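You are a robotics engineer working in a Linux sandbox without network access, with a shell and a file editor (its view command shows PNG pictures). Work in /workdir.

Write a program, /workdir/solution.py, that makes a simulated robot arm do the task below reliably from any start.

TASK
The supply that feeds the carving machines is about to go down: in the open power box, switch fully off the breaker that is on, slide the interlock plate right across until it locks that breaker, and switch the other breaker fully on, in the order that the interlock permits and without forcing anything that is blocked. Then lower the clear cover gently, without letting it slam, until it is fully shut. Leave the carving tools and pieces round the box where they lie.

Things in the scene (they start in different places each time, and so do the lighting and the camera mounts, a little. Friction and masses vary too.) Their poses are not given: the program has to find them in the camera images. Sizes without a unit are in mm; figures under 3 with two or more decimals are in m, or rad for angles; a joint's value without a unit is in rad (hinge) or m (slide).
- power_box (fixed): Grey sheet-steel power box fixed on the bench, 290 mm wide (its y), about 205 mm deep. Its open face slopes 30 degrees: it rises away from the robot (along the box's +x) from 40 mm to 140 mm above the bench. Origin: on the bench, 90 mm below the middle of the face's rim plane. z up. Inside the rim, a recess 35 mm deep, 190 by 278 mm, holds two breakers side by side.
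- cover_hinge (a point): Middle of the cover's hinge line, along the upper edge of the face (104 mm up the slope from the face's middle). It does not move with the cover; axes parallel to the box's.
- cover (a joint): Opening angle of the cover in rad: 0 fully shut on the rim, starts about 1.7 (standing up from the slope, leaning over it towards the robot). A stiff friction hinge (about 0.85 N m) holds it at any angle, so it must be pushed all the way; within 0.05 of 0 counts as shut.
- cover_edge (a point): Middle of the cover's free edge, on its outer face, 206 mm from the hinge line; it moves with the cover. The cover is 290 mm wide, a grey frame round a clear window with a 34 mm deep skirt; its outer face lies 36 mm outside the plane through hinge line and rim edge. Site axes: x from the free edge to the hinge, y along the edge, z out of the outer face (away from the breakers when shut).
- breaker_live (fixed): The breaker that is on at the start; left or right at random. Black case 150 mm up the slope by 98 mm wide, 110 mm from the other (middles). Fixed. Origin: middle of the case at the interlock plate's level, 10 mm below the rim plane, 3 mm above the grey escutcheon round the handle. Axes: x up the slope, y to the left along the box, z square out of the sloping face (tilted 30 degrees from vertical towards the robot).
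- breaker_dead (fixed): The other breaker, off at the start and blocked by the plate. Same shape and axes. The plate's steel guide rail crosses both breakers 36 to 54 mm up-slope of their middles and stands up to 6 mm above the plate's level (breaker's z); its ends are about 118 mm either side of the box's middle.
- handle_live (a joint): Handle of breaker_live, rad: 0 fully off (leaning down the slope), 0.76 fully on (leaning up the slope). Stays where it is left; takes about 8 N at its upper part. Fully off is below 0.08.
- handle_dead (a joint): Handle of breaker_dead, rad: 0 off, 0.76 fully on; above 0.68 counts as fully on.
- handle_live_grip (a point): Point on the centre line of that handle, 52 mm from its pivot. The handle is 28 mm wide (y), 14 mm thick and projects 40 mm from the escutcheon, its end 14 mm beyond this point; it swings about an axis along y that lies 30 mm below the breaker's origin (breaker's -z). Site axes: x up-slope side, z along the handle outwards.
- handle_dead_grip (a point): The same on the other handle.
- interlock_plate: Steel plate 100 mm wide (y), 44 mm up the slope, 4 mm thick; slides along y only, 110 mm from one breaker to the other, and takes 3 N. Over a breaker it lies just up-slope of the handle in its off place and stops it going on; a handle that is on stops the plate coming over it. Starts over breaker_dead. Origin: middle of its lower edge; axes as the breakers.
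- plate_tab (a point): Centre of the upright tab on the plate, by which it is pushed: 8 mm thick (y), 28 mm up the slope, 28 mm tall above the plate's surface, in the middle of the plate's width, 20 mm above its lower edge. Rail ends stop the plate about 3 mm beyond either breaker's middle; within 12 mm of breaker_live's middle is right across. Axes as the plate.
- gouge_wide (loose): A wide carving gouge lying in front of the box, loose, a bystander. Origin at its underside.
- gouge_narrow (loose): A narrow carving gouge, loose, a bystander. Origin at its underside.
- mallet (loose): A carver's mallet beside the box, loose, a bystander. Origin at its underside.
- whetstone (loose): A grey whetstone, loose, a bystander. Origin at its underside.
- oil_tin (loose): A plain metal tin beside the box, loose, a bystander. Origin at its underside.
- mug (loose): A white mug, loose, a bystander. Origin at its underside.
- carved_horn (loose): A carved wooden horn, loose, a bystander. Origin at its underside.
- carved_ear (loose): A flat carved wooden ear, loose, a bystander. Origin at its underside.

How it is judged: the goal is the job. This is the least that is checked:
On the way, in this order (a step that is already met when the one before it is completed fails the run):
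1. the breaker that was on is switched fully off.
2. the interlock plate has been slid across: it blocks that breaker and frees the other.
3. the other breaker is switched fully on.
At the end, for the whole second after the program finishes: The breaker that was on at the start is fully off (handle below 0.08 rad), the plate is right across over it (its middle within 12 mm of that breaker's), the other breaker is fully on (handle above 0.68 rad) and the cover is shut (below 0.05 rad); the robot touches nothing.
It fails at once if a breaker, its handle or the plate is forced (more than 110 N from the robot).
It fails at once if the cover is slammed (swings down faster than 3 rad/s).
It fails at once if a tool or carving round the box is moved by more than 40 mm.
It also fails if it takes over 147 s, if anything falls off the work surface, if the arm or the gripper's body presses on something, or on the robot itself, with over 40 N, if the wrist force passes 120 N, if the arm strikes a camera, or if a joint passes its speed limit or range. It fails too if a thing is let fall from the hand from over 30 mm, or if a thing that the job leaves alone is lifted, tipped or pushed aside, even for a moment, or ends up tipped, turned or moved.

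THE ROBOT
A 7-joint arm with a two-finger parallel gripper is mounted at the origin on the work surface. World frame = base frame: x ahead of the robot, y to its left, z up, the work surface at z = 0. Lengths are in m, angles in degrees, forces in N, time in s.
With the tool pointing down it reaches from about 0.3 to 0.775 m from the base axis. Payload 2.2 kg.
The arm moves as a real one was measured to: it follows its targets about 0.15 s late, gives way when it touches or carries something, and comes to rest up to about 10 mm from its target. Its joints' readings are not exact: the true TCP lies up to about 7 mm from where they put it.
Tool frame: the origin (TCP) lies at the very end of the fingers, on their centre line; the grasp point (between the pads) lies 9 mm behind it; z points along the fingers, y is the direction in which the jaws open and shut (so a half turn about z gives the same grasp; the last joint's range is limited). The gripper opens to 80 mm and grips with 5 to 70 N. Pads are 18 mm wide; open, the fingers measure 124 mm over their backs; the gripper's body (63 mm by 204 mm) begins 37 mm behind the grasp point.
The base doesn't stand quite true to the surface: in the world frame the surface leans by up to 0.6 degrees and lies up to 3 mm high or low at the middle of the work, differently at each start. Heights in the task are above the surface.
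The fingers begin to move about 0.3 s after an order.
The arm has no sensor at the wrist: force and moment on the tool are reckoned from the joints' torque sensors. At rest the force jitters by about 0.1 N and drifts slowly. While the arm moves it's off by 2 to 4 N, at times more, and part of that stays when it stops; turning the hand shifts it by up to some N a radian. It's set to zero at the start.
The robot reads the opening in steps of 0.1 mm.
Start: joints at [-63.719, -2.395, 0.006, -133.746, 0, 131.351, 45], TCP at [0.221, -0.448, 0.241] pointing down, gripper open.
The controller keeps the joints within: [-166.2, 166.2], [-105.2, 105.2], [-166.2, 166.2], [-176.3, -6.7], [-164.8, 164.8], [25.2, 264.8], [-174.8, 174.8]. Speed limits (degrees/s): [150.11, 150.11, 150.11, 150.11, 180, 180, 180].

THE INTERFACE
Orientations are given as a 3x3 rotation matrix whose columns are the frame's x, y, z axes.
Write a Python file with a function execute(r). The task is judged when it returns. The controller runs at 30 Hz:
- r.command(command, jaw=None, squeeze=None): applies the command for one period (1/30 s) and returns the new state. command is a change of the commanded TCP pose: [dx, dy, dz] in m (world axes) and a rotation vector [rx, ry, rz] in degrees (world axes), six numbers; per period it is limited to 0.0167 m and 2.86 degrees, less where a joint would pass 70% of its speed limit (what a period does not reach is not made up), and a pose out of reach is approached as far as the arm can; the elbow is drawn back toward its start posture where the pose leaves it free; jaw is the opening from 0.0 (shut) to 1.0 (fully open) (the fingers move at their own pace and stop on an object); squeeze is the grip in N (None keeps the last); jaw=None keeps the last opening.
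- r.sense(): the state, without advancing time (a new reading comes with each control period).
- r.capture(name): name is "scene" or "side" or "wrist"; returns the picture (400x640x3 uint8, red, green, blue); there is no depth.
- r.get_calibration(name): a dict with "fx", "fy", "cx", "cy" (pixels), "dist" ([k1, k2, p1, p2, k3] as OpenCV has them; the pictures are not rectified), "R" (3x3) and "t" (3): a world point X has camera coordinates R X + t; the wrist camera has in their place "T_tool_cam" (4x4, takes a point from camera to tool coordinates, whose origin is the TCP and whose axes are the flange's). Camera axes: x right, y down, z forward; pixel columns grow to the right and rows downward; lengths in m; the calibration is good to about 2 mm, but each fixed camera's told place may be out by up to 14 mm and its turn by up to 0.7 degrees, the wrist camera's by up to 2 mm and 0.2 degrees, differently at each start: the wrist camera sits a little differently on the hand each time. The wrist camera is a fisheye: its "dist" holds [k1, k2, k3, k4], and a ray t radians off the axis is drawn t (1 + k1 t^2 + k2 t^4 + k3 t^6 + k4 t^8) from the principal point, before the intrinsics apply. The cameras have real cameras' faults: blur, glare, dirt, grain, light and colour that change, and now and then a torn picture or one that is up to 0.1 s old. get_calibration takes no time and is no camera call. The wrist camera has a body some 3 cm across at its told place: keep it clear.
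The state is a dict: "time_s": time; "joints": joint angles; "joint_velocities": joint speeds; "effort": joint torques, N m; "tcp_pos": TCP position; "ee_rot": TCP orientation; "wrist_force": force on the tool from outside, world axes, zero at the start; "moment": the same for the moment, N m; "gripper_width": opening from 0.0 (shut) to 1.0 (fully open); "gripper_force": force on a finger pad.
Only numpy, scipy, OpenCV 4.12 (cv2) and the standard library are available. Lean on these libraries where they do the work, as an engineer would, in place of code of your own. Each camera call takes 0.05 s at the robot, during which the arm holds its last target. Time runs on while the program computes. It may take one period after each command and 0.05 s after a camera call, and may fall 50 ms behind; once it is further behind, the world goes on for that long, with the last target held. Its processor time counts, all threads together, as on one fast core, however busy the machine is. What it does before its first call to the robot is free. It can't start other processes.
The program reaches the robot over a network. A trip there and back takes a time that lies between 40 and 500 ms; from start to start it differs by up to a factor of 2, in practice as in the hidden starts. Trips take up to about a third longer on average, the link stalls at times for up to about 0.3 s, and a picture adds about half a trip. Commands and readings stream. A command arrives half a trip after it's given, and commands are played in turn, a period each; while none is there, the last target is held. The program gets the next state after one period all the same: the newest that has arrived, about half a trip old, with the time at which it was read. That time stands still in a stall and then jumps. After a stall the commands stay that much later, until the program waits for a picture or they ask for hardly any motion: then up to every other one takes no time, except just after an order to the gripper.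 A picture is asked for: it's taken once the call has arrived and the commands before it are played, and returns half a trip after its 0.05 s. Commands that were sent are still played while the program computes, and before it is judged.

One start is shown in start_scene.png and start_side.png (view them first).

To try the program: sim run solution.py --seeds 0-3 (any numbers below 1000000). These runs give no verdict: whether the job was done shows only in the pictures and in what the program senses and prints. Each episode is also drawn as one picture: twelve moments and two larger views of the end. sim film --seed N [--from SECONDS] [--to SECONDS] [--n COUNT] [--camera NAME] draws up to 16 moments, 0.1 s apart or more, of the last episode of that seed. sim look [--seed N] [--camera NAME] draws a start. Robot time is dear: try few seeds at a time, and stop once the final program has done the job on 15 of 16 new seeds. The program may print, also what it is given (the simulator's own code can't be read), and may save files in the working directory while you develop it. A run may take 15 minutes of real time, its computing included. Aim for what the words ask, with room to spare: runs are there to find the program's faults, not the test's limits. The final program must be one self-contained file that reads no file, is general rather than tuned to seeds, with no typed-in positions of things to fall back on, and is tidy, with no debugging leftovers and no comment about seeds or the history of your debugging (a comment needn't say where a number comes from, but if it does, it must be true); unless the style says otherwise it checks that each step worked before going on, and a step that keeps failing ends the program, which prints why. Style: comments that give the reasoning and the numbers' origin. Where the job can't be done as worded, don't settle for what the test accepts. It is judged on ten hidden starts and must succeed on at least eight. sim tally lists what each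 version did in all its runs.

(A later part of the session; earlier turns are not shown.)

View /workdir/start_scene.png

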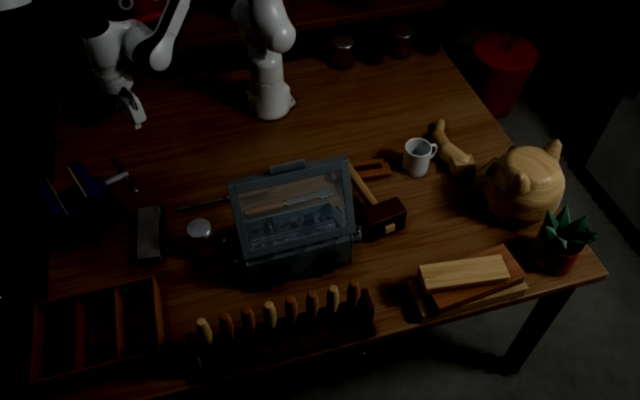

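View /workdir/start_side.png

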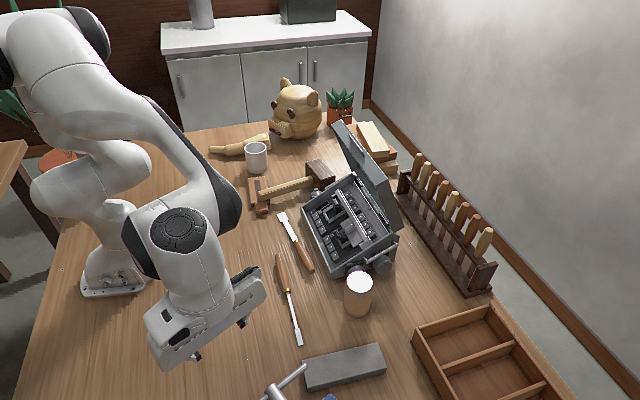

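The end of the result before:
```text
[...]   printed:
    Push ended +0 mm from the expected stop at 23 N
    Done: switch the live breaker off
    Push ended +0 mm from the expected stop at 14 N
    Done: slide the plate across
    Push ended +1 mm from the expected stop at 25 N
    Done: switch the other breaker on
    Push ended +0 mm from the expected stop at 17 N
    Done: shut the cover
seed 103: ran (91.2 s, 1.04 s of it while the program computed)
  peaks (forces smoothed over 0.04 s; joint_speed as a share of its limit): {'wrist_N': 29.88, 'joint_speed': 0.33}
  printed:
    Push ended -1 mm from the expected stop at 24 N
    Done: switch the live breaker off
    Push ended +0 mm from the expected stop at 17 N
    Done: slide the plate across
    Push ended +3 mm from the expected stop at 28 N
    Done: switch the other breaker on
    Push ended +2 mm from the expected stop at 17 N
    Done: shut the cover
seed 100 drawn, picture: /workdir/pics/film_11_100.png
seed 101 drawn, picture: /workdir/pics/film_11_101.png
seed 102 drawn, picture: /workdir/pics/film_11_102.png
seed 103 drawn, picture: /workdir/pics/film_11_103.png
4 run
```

```bash
cd /workdir; cat > dev/ends.py <<'E'
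import cv2,numpy as np,sys,glob
rows=[]
for s in sys.argv[1:]:
    im=cv2.imread(sorted(glob.glob('pics/film_*_%s.png'%s))[-1])
    rows.append(np.hstack([np.vstack([im[:225,:300],im[450:675,900:]]),im[675:]]))
cv2.imwrite('data/z.png',np.vstack(rows))
E
python3 dev/ends.py 100 101 102 103; sim film --seed 102 --from 78 --to 97 --n 12 --camera side
```

View /workdir/data/z.png

```text
picture: /workdir/pics/part_1_102.png
```

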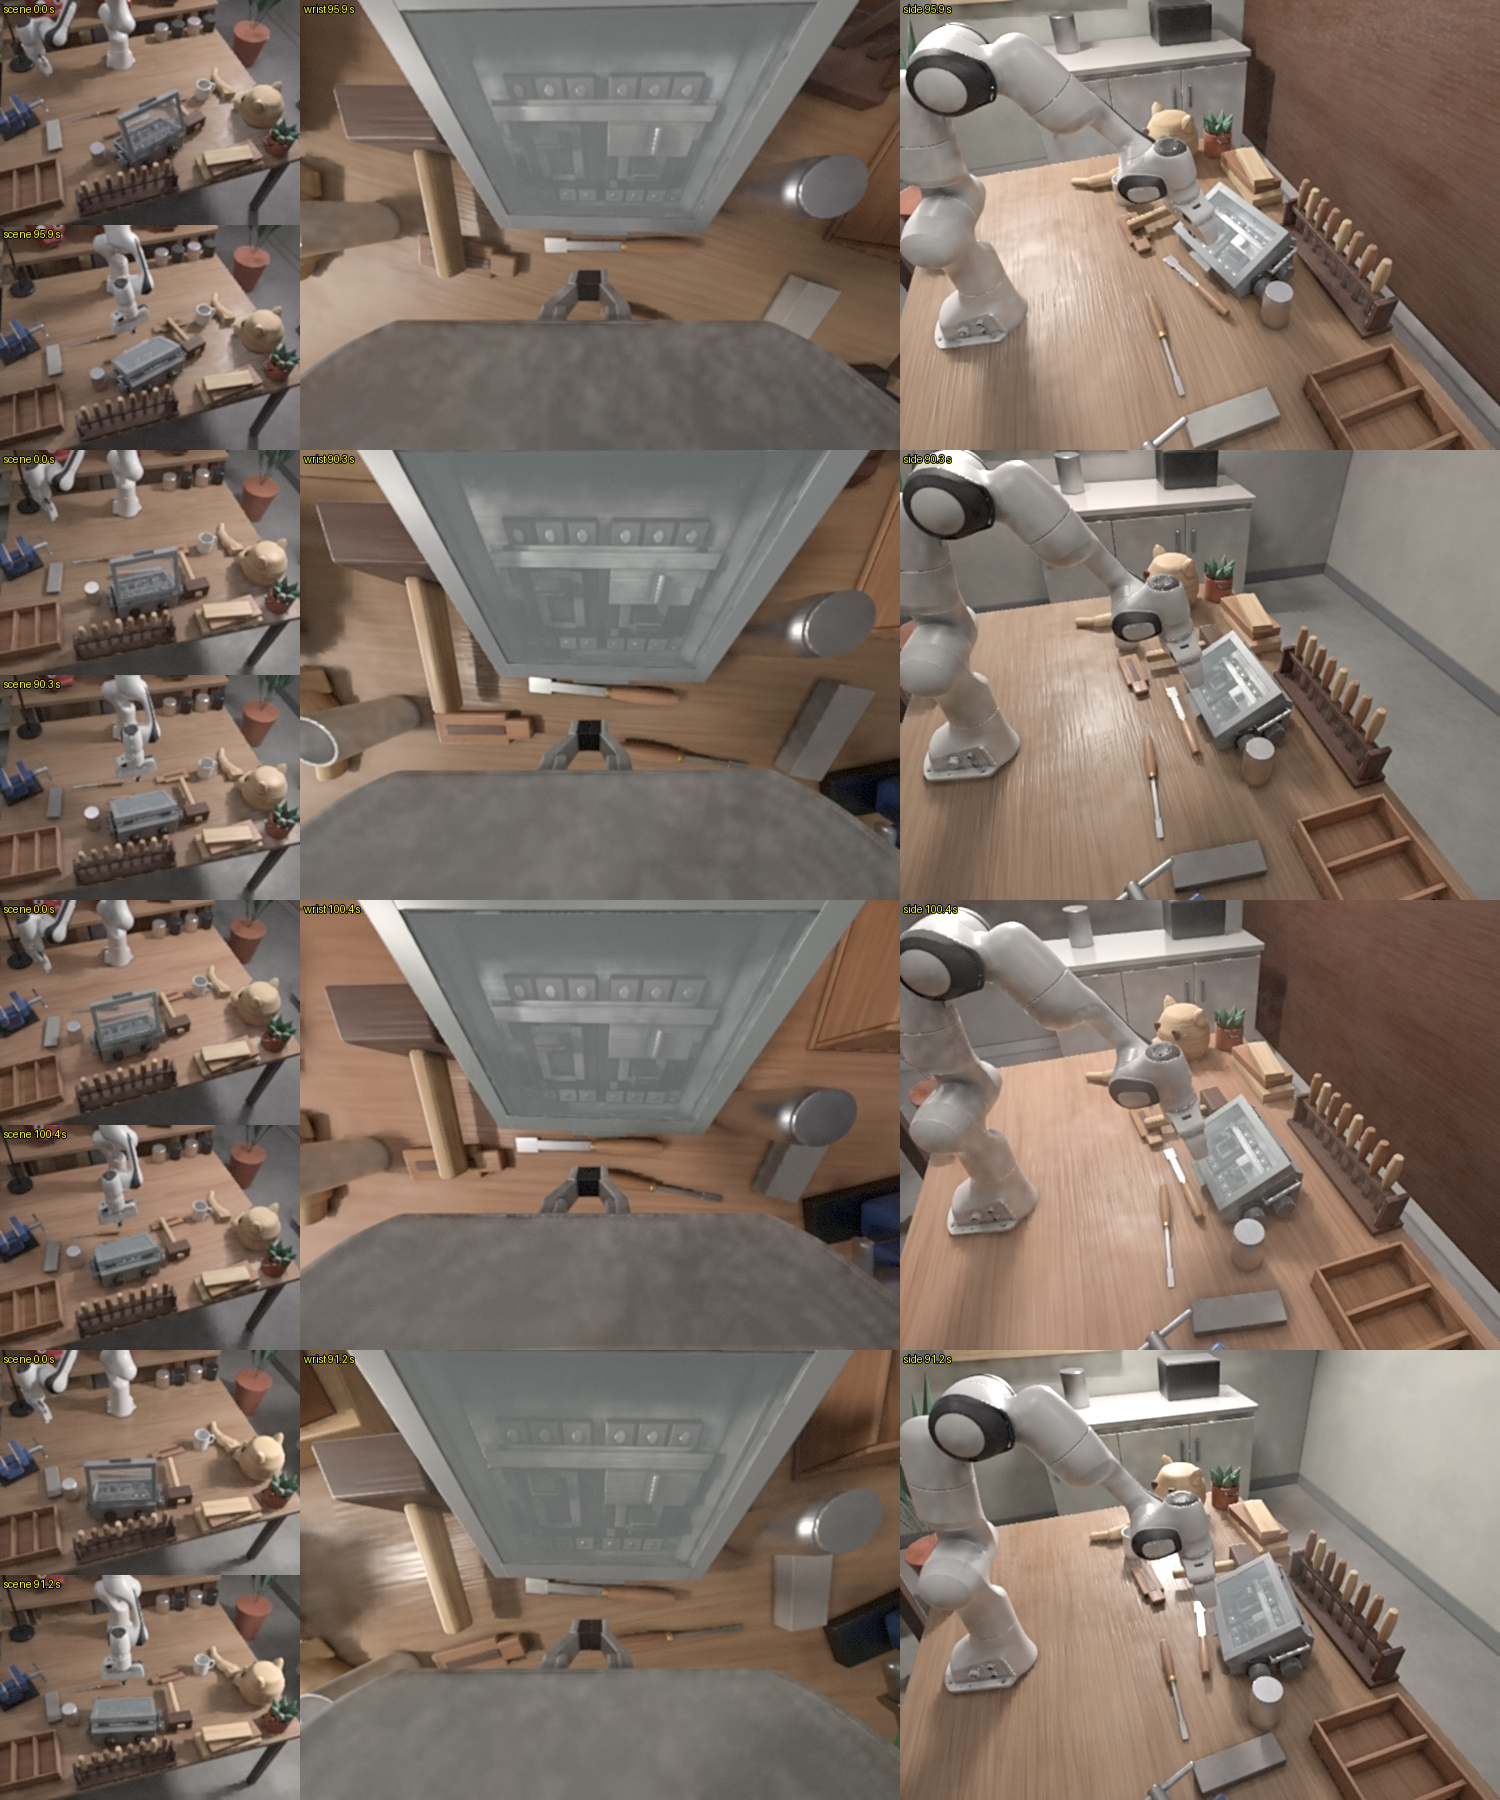

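View /workdir/pics/part_1_102.png

```bash
cd /workdir; sim run solution.py --seeds 104-109 | grep -v "drawn"
```

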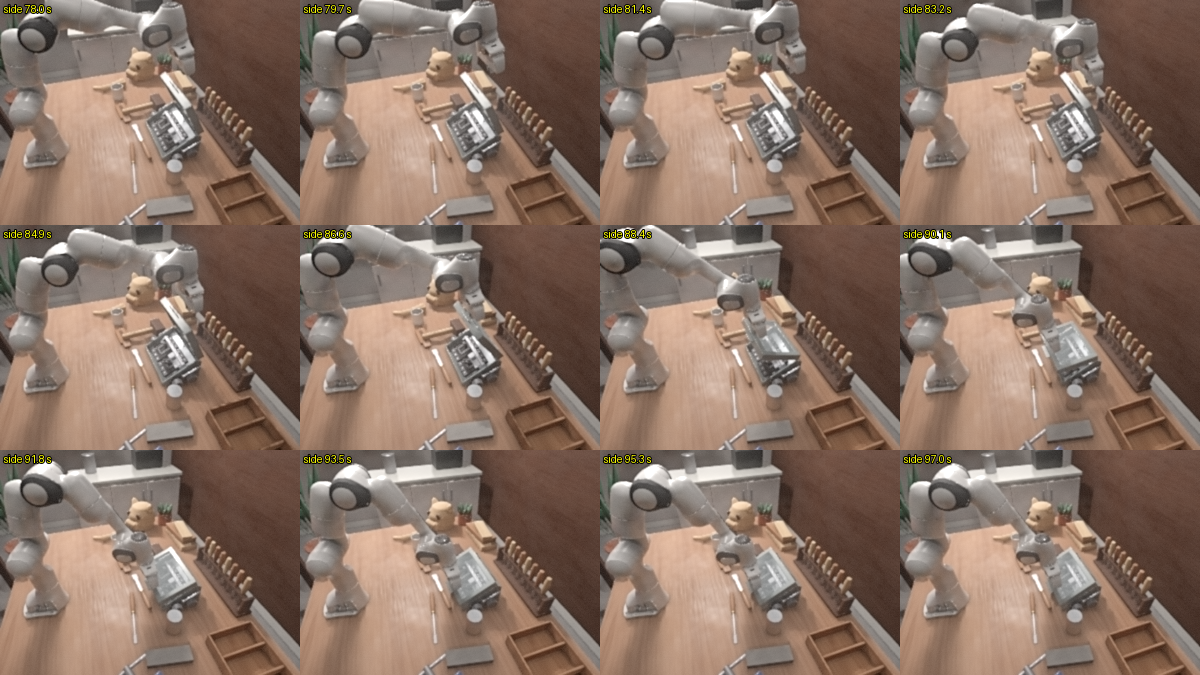

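```text
seed 104: ran (91.76 s, 1.07 s of it while the program computed)
  peaks (forces smoothed over 0.04 s; joint_speed as a share of its limit): {'wrist_N': 29.5, 'joint_speed': 0.42}
  printed:
    Push ended +0 mm from the expected stop at 23 N
    Done: switch the live breaker off
    Push ended -6 mm from the expected stop at 15 N
    Done: slide the plate across
    Push ended +5 mm from the expected stop at 26 N
    Done: switch the other breaker on
    Push ended +1 mm from the expected stop at 17 N
    Done: shut the cover
seed 105: ran (96.74 s, 1.04 s of it while the program computed)
  peaks (forces smoothed over 0.04 s; joint_speed as a share of its limit): {'wrist_N': 30.0, 'joint_speed': 0.37}
  printed:
    Push ended -1 mm from the expected stop at 23 N
    Done: switch the live breaker off
    Push ended -1 mm from the expected stop at 15 N
    Done: slide the plate across
    Push ended +2 mm from the expected stop at 26 N
    Done: switch the other breaker on
    Push ended +2 mm from the expected stop at 17 N
    Done: shut the cover
seed 106: ran (94.23 s, 1.05 s of it while the program computed)
  peaks (forces smoothed over 0.04 s; joint_speed as a share of its limit): {'wrist_N': 27.22, 'joint_speed': 0.33}
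  printed:
    Push ended +0 mm from the expected stop at 23 N
    Done: switch the live breaker off
    Push ended +1 mm from the expected stop at 15 N
    Done: slide the plate across
    Push ended +3 mm from the expected stop at 25 N
    Done: switch the other breaker on
    Push ended +2 mm from the expected stop at 16 N
    Done: shut the cover
seed 107: ran (87.72 s, 1.08 s of it while the program computed)
  peaks (forces smoothed over 0.04 s; joint_speed as a share of its limit): {'wrist_N': 27.59, 'joint_speed': 0.37}
  printed:
    Push ended -1 mm from the expected stop at 24 N
    Done: switch the live breaker off
    Push ended +0 mm from the expected stop at 15 N
    Done: slide the plate across
    Push ended +2 mm from the expected stop at 24 N
    Done: switch the other breaker on
    Push ended +1 mm from the expected stop at 17 N
    Done: shut the cover
seed 108: ran (97.24 s, 1.04 s of it while the program computed)
  peaks (forces smoothed over 0.04 s; joint_speed as a share of its limit): {'wrist_N': 32.53, 'joint_speed': 0.34}
  printed:
    Push ended -1 mm from the expected stop at 24 N
    Done: switch the live breaker off
    Push ended +0 mm from the expected stop at 14 N
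    Done: slide the plate across
    Push ended +4 mm from the expected stop at 28 N
    Done: switch the other breaker on
    Push ended +0 mm from the expected stop at 17 N
    Done: shut the cover
seed 109: ran (94.39 s, 1.1 s of it while the program computed)
  peaks (forces smoothed over 0.04 s; joint_speed as a share of its limit): {'wrist_N': 25.91, 'joint_speed': 0.41}
  printed:
    Push ended +2 mm from the expected stop at 23 N
    Done: switch the live breaker off
    Push ended -3 mm from the expected stop at 15 N
    Done: slide the plate across
    Push ended +2 mm from the expected stop at 24 N
    Done: switch the other breaker on
    Push ended +2 mm from the expected stop at 17 N
    Done: shut the cover
6 run
```

```bash
cd /workdir; python3 dev/ends.py 104 105 106 107 108 109; cp data/z.png data/za.png; sim run solution.py --seeds 110-115 | grep -v "drawn"; python3 dev/ends.py 110 111 112 113 114 115; sim tally
```

View /workdir/data/za.png

View /workdir/data/z.png

```text
seed 110: ran (94.42 s, 1.08 s of it while the program computed)
  peaks (forces smoothed over 0.04 s; joint_speed as a share of its limit): {'wrist_N': 29.87, 'joint_speed': 0.34}
  printed:
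    Push ended +0 mm from the expected stop at 23 N
    Done: switch the live breaker off
    Push ended -6 mm from the expected stop at 18 N
    Done: slide the plate across
    Push ended +5 mm from the expected stop at 26 N
    Done: switch the other breaker on
    Push ended +2 mm from the expected stop at 17 N
    Done: shut the cover
seed 111: ran (90.22 s, 1.11 s of it while the program computed)
  peaks (forces smoothed over 0.04 s; joint_speed as a share of its limit): {'wrist_N': 29.61, 'joint_speed': 0.42}
  printed:
    Push ended +0 mm from the expected stop at 23 N
    Done: switch the live breaker off
    Push ended -6 mm from the expected stop at 15 N
    Done: slide the plate across
    Push ended +5 mm from the expected stop at 27 N
    Done: switch the other breaker on
    Push ended +1 mm from the expected stop at 17 N
    Done: shut the cover
seed 112: ran (88.88 s, 1.14 s of it while the program computed)
  peaks (forces smoothed over 0.04 s; joint_speed as a share of its limit): {'wrist_N': 26.51, 'joint_speed': 0.43}
  printed:
    Push ended +4 mm from the expected stop at 23 N
    Done: switch the live breaker off
    Push ended -4 mm from the expected stop at 15 N
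    Done: slide the plate across
    Push ended +3 mm from the expected stop at 24 N
    Done: switch the other breaker on
    Push ended +3 mm from the expected stop at 17 N
    Done: shut the cover
seed 113: ran (98.78 s, 1.04 s of it while the program computed)
  peaks (forces smoothed over 0.04 s; joint_speed as a share of its limit): {'wrist_N': 28.92, 'joint_speed': 0.41}
  printed:
    Push ended +0 mm from the expected stop at 23 N
    Done: switch the live breaker off
    Push ended +0 mm from the expected stop at 15 N
    Done: slide the plate across
    Push ended +1 mm from the expected stop at 25 N
    Done: switch the other breaker on
    Push ended +3 mm from the expected stop at 17 N
    Done: shut the cover
seed 114: ran (91.04 s, 1.09 s of it while the program computed)
  peaks (forces smoothed over 0.04 s; joint_speed as a share of its limit): {'wrist_N': 25.89, 'joint_speed': 0.55}
  printed:
    Push ended -2 mm from the expected stop at 23 N
    Done: switch the live breaker off
    Push ended -6 mm from the expected stop at 16 N
    Done: slide the plate across
    Push ended +4 mm from the expected stop at 23 N
    Done: switch the other breaker on
    Push ended -1 mm from the expected stop at 18 N
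    Done: shut the cover
seed 115: ran (87.14 s, 1.12 s of it while the program computed)
  peaks (forces smoothed over 0.04 s; joint_speed as a share of its limit): {'wrist_N': 28.09, 'joint_speed': 0.37}
  printed:
    Push ended +0 mm from the expected stop at 23 N
    Done: switch the live breaker off
    Push ended +0 mm from the expected stop at 15 N
    Done: slide the plate across
    Push ended +1 mm from the expected stop at 25 N
    Done: switch the other breaker on
    Push ended +0 mm from the expected stop at 17 N
    Done: shut the cover
6 run
version 1, dev/p0.py: 1 runs, on seeds 2; peak wrist force 0 N, highest fall 0 mm, largest shift of a thing to be left alone 0 mm
version 2, dev/t.py: 2 runs, on seeds 0-1; peak wrist force 2 N, highest fall 0 mm, largest shift of a thing to be left alone 0 mm
version 3, dev/t.py: 1 runs, on seeds 3; peak wrist force 28 N, highest fall 0 mm, largest shift of a thing to be left alone 0 mm
version 4, dev/t.py: 3 runs, on seeds 1,4-5; peak wrist force 32 N, highest fall 0 mm, largest shift of a thing to be left alone 0 mm
version 5, solution.py as it stands: 16 runs, on seeds 100-115; peak wrist force 32 N, highest fall 0 mm, largest shift of a thing to be left alone 0 mm
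```

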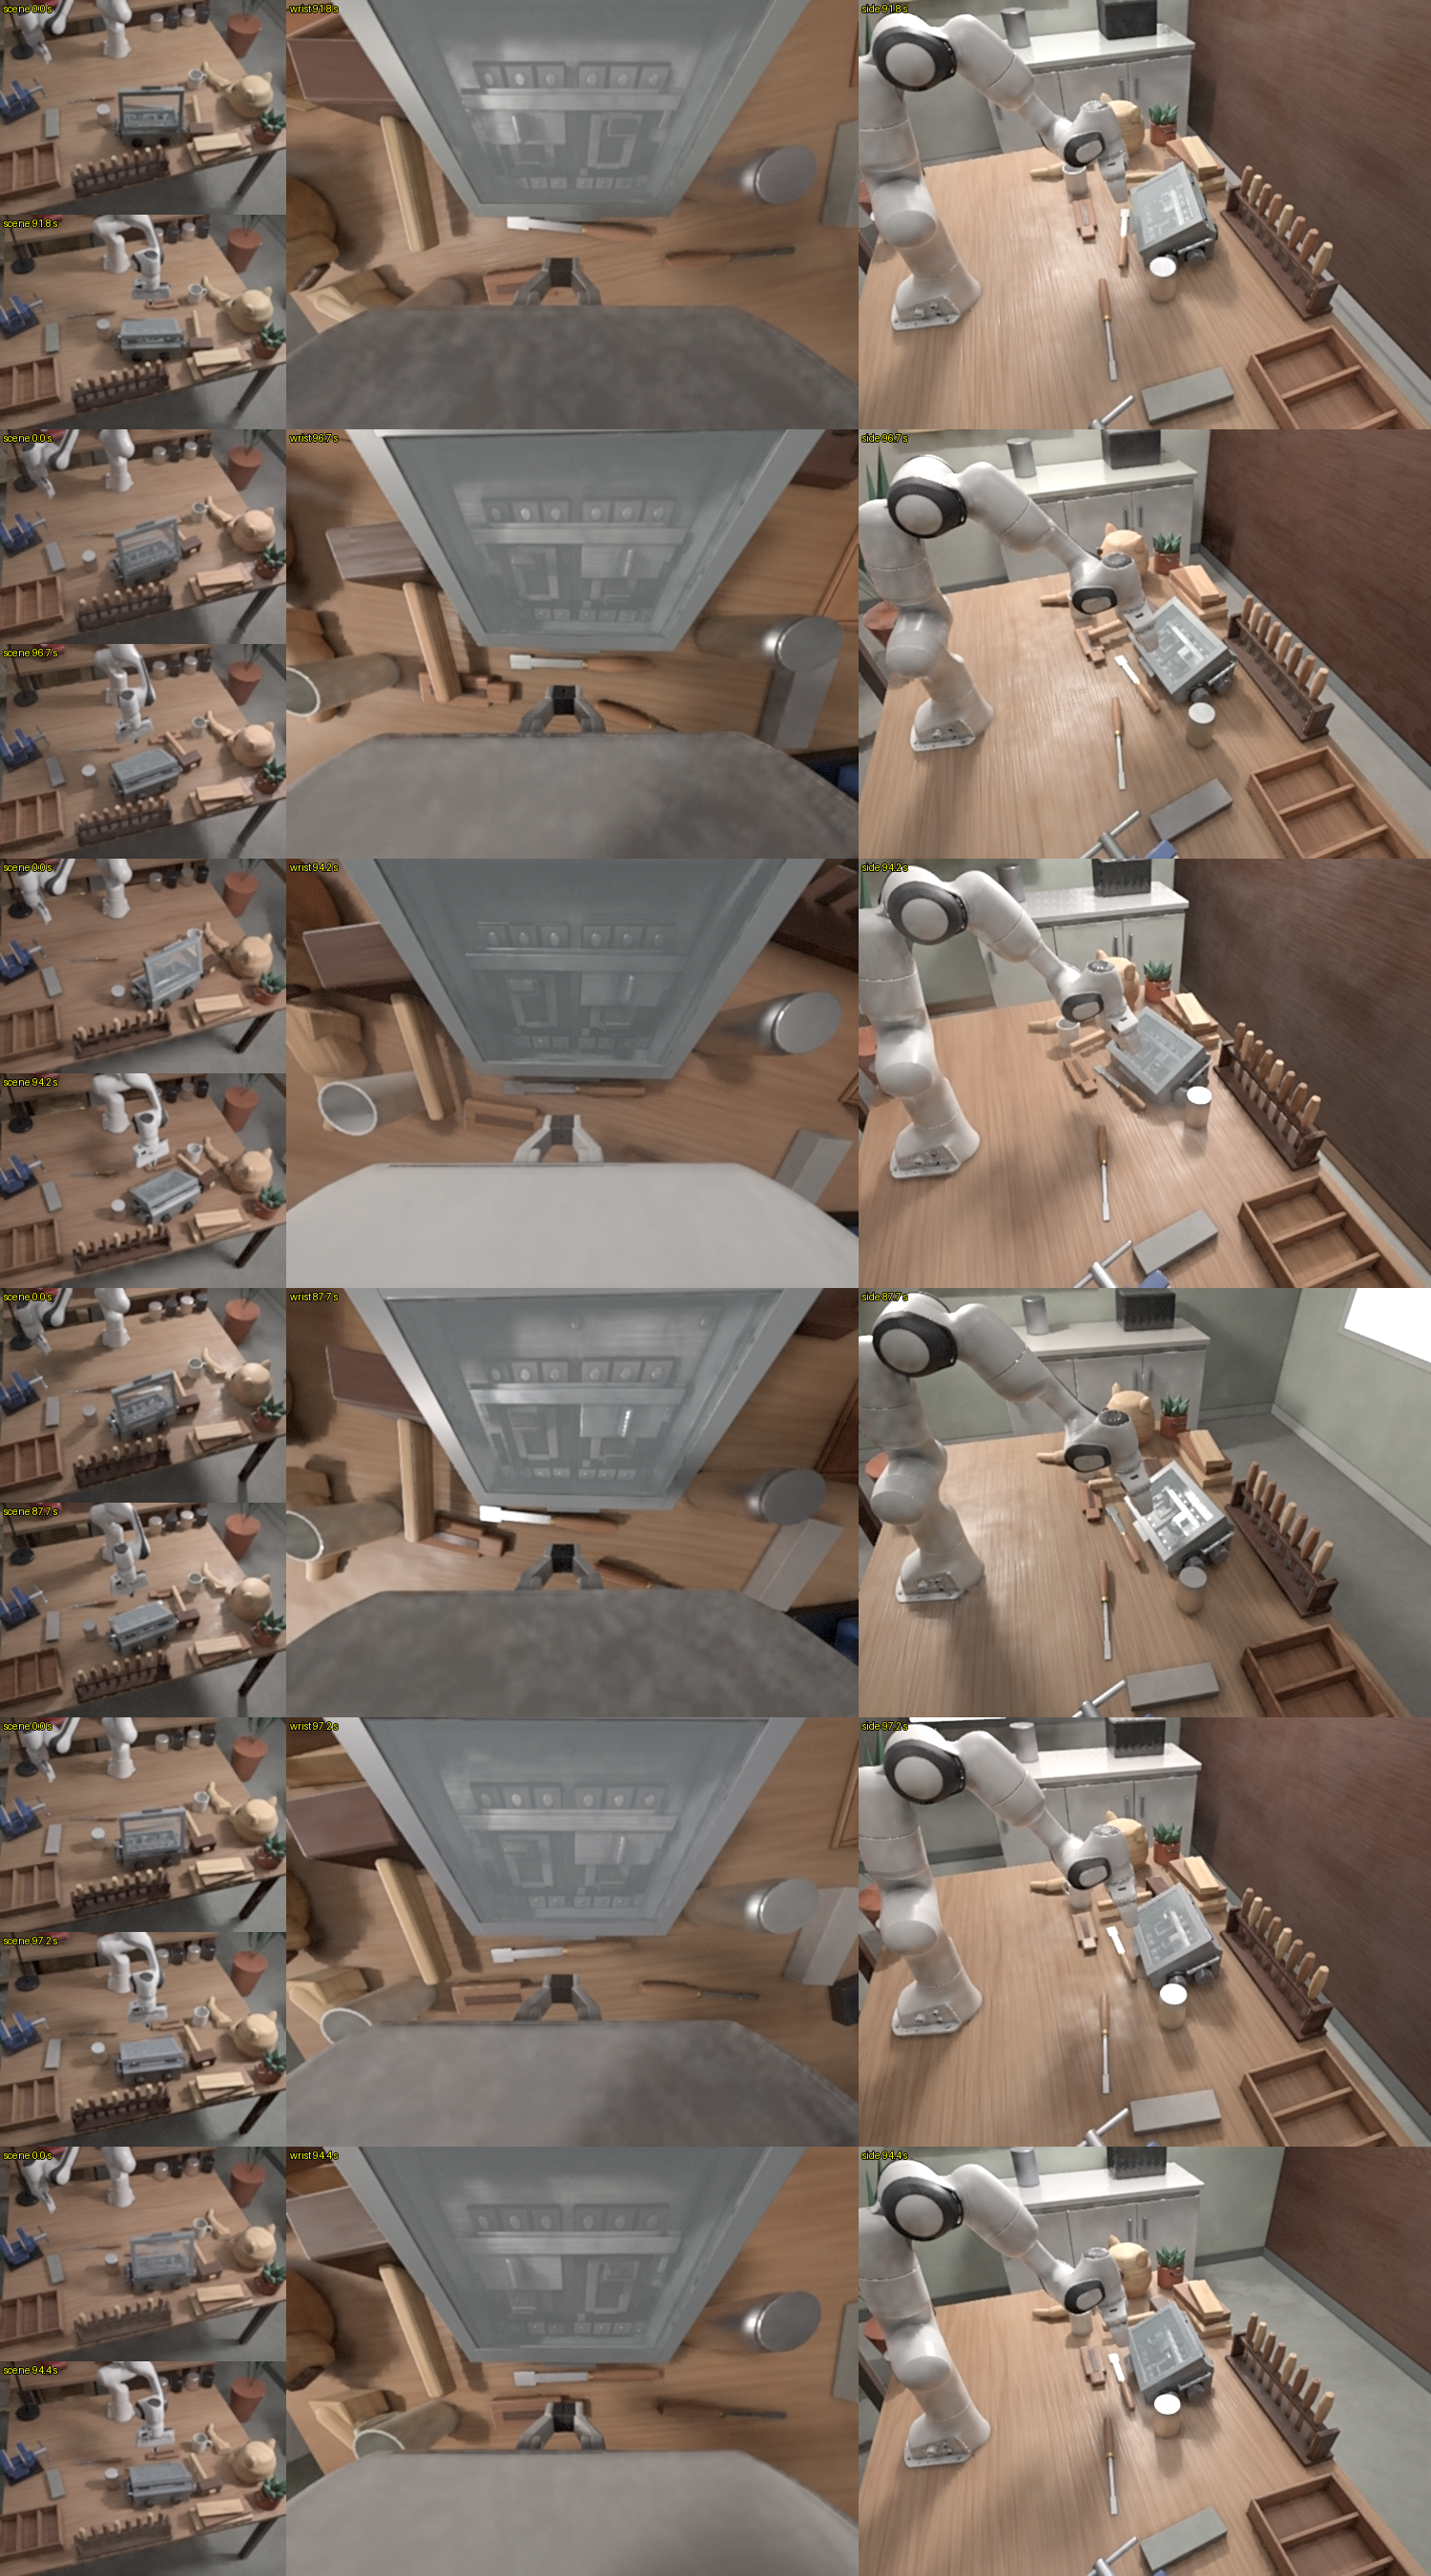

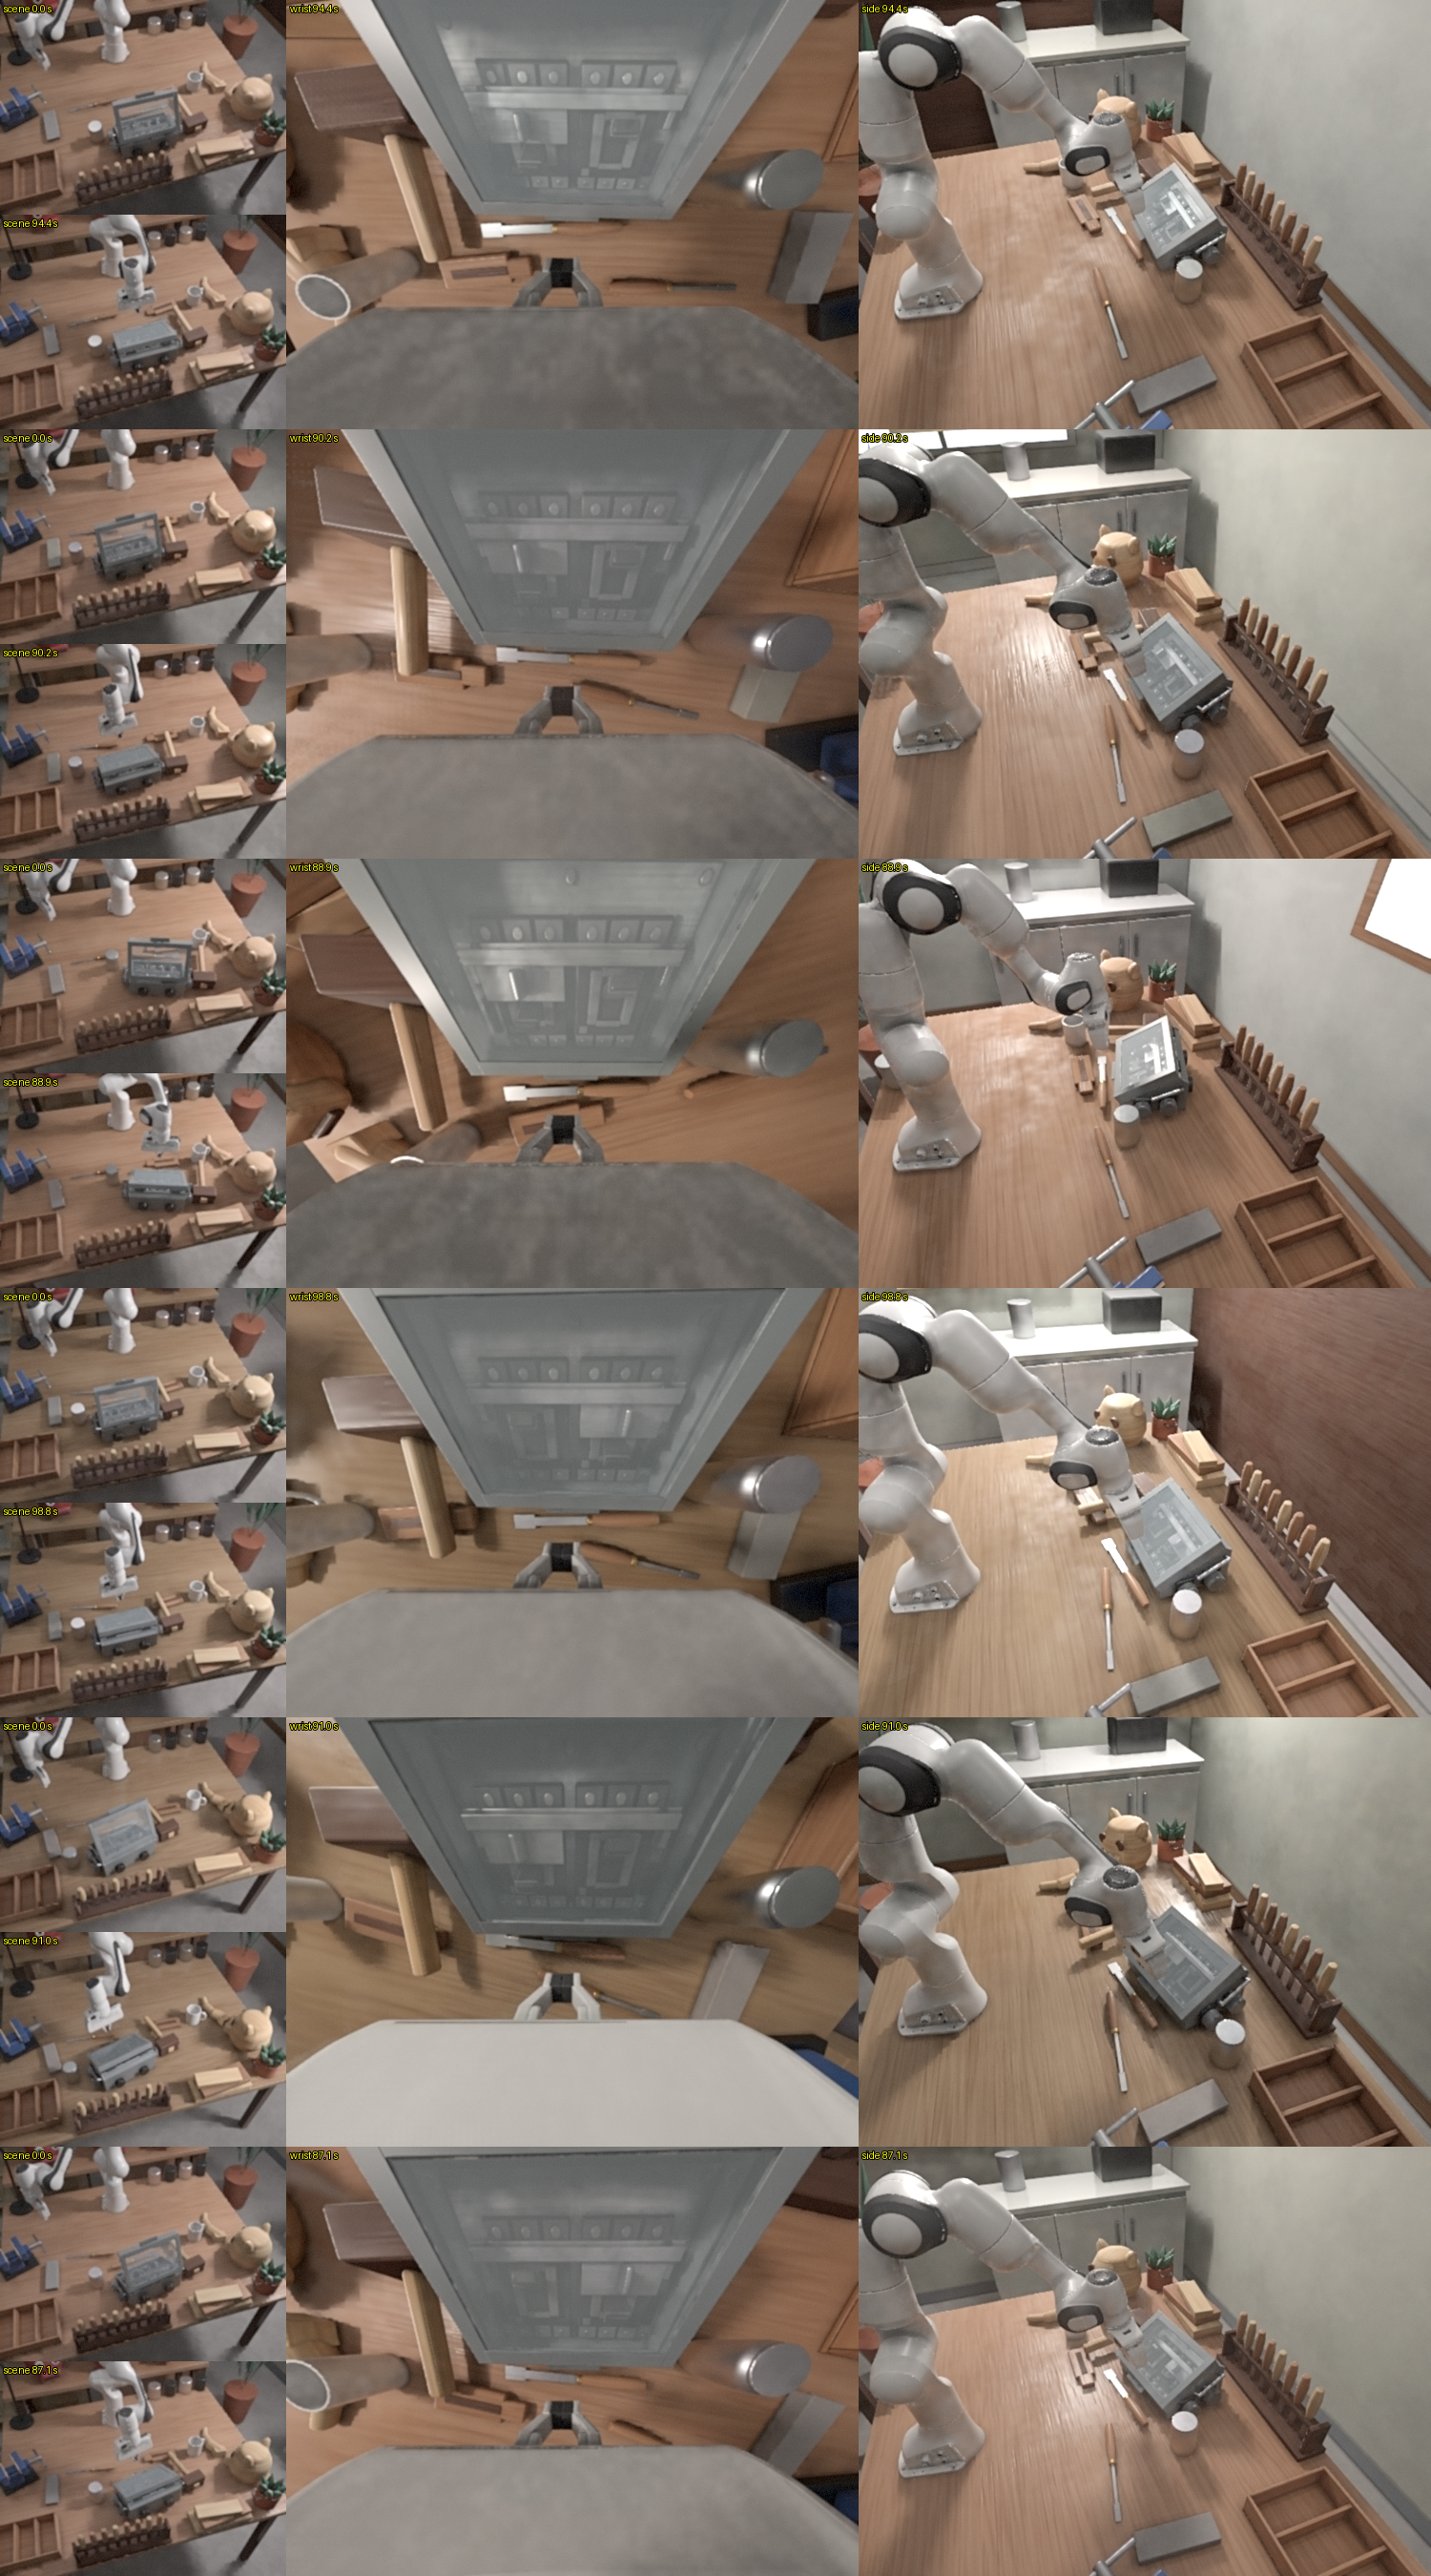

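```bash
cd /workdir; grep -nEi "NOTES|seed|pickle|open\(|imwrite|debug" solution.py; grep -nE "^(import|from)|print" solution.py; wc -l solution.py; sim tally | tail -1
```

```text
11:import cv2
12:import numpy as np
13:from scipy.optimize import least_squares
14:from scipy.spatial.transform import Rotation
356:        print(f"Push ended {reached - stop:+d} mm from the expected stop at {np.linalg.norm(resistance):.0f} N")
423:            print(f"Done: {what}")
425:        print(f"Failed to {what}: {fault}")
558:        print(f"Stopped: {reason}")
558 solution.py
version 5, solution.py as it stands: 16 runs, on seeds 100-115; peak wrist force 32 N, highest fall 0 mm, largest shift of a thing to be left alone 0 mm
```

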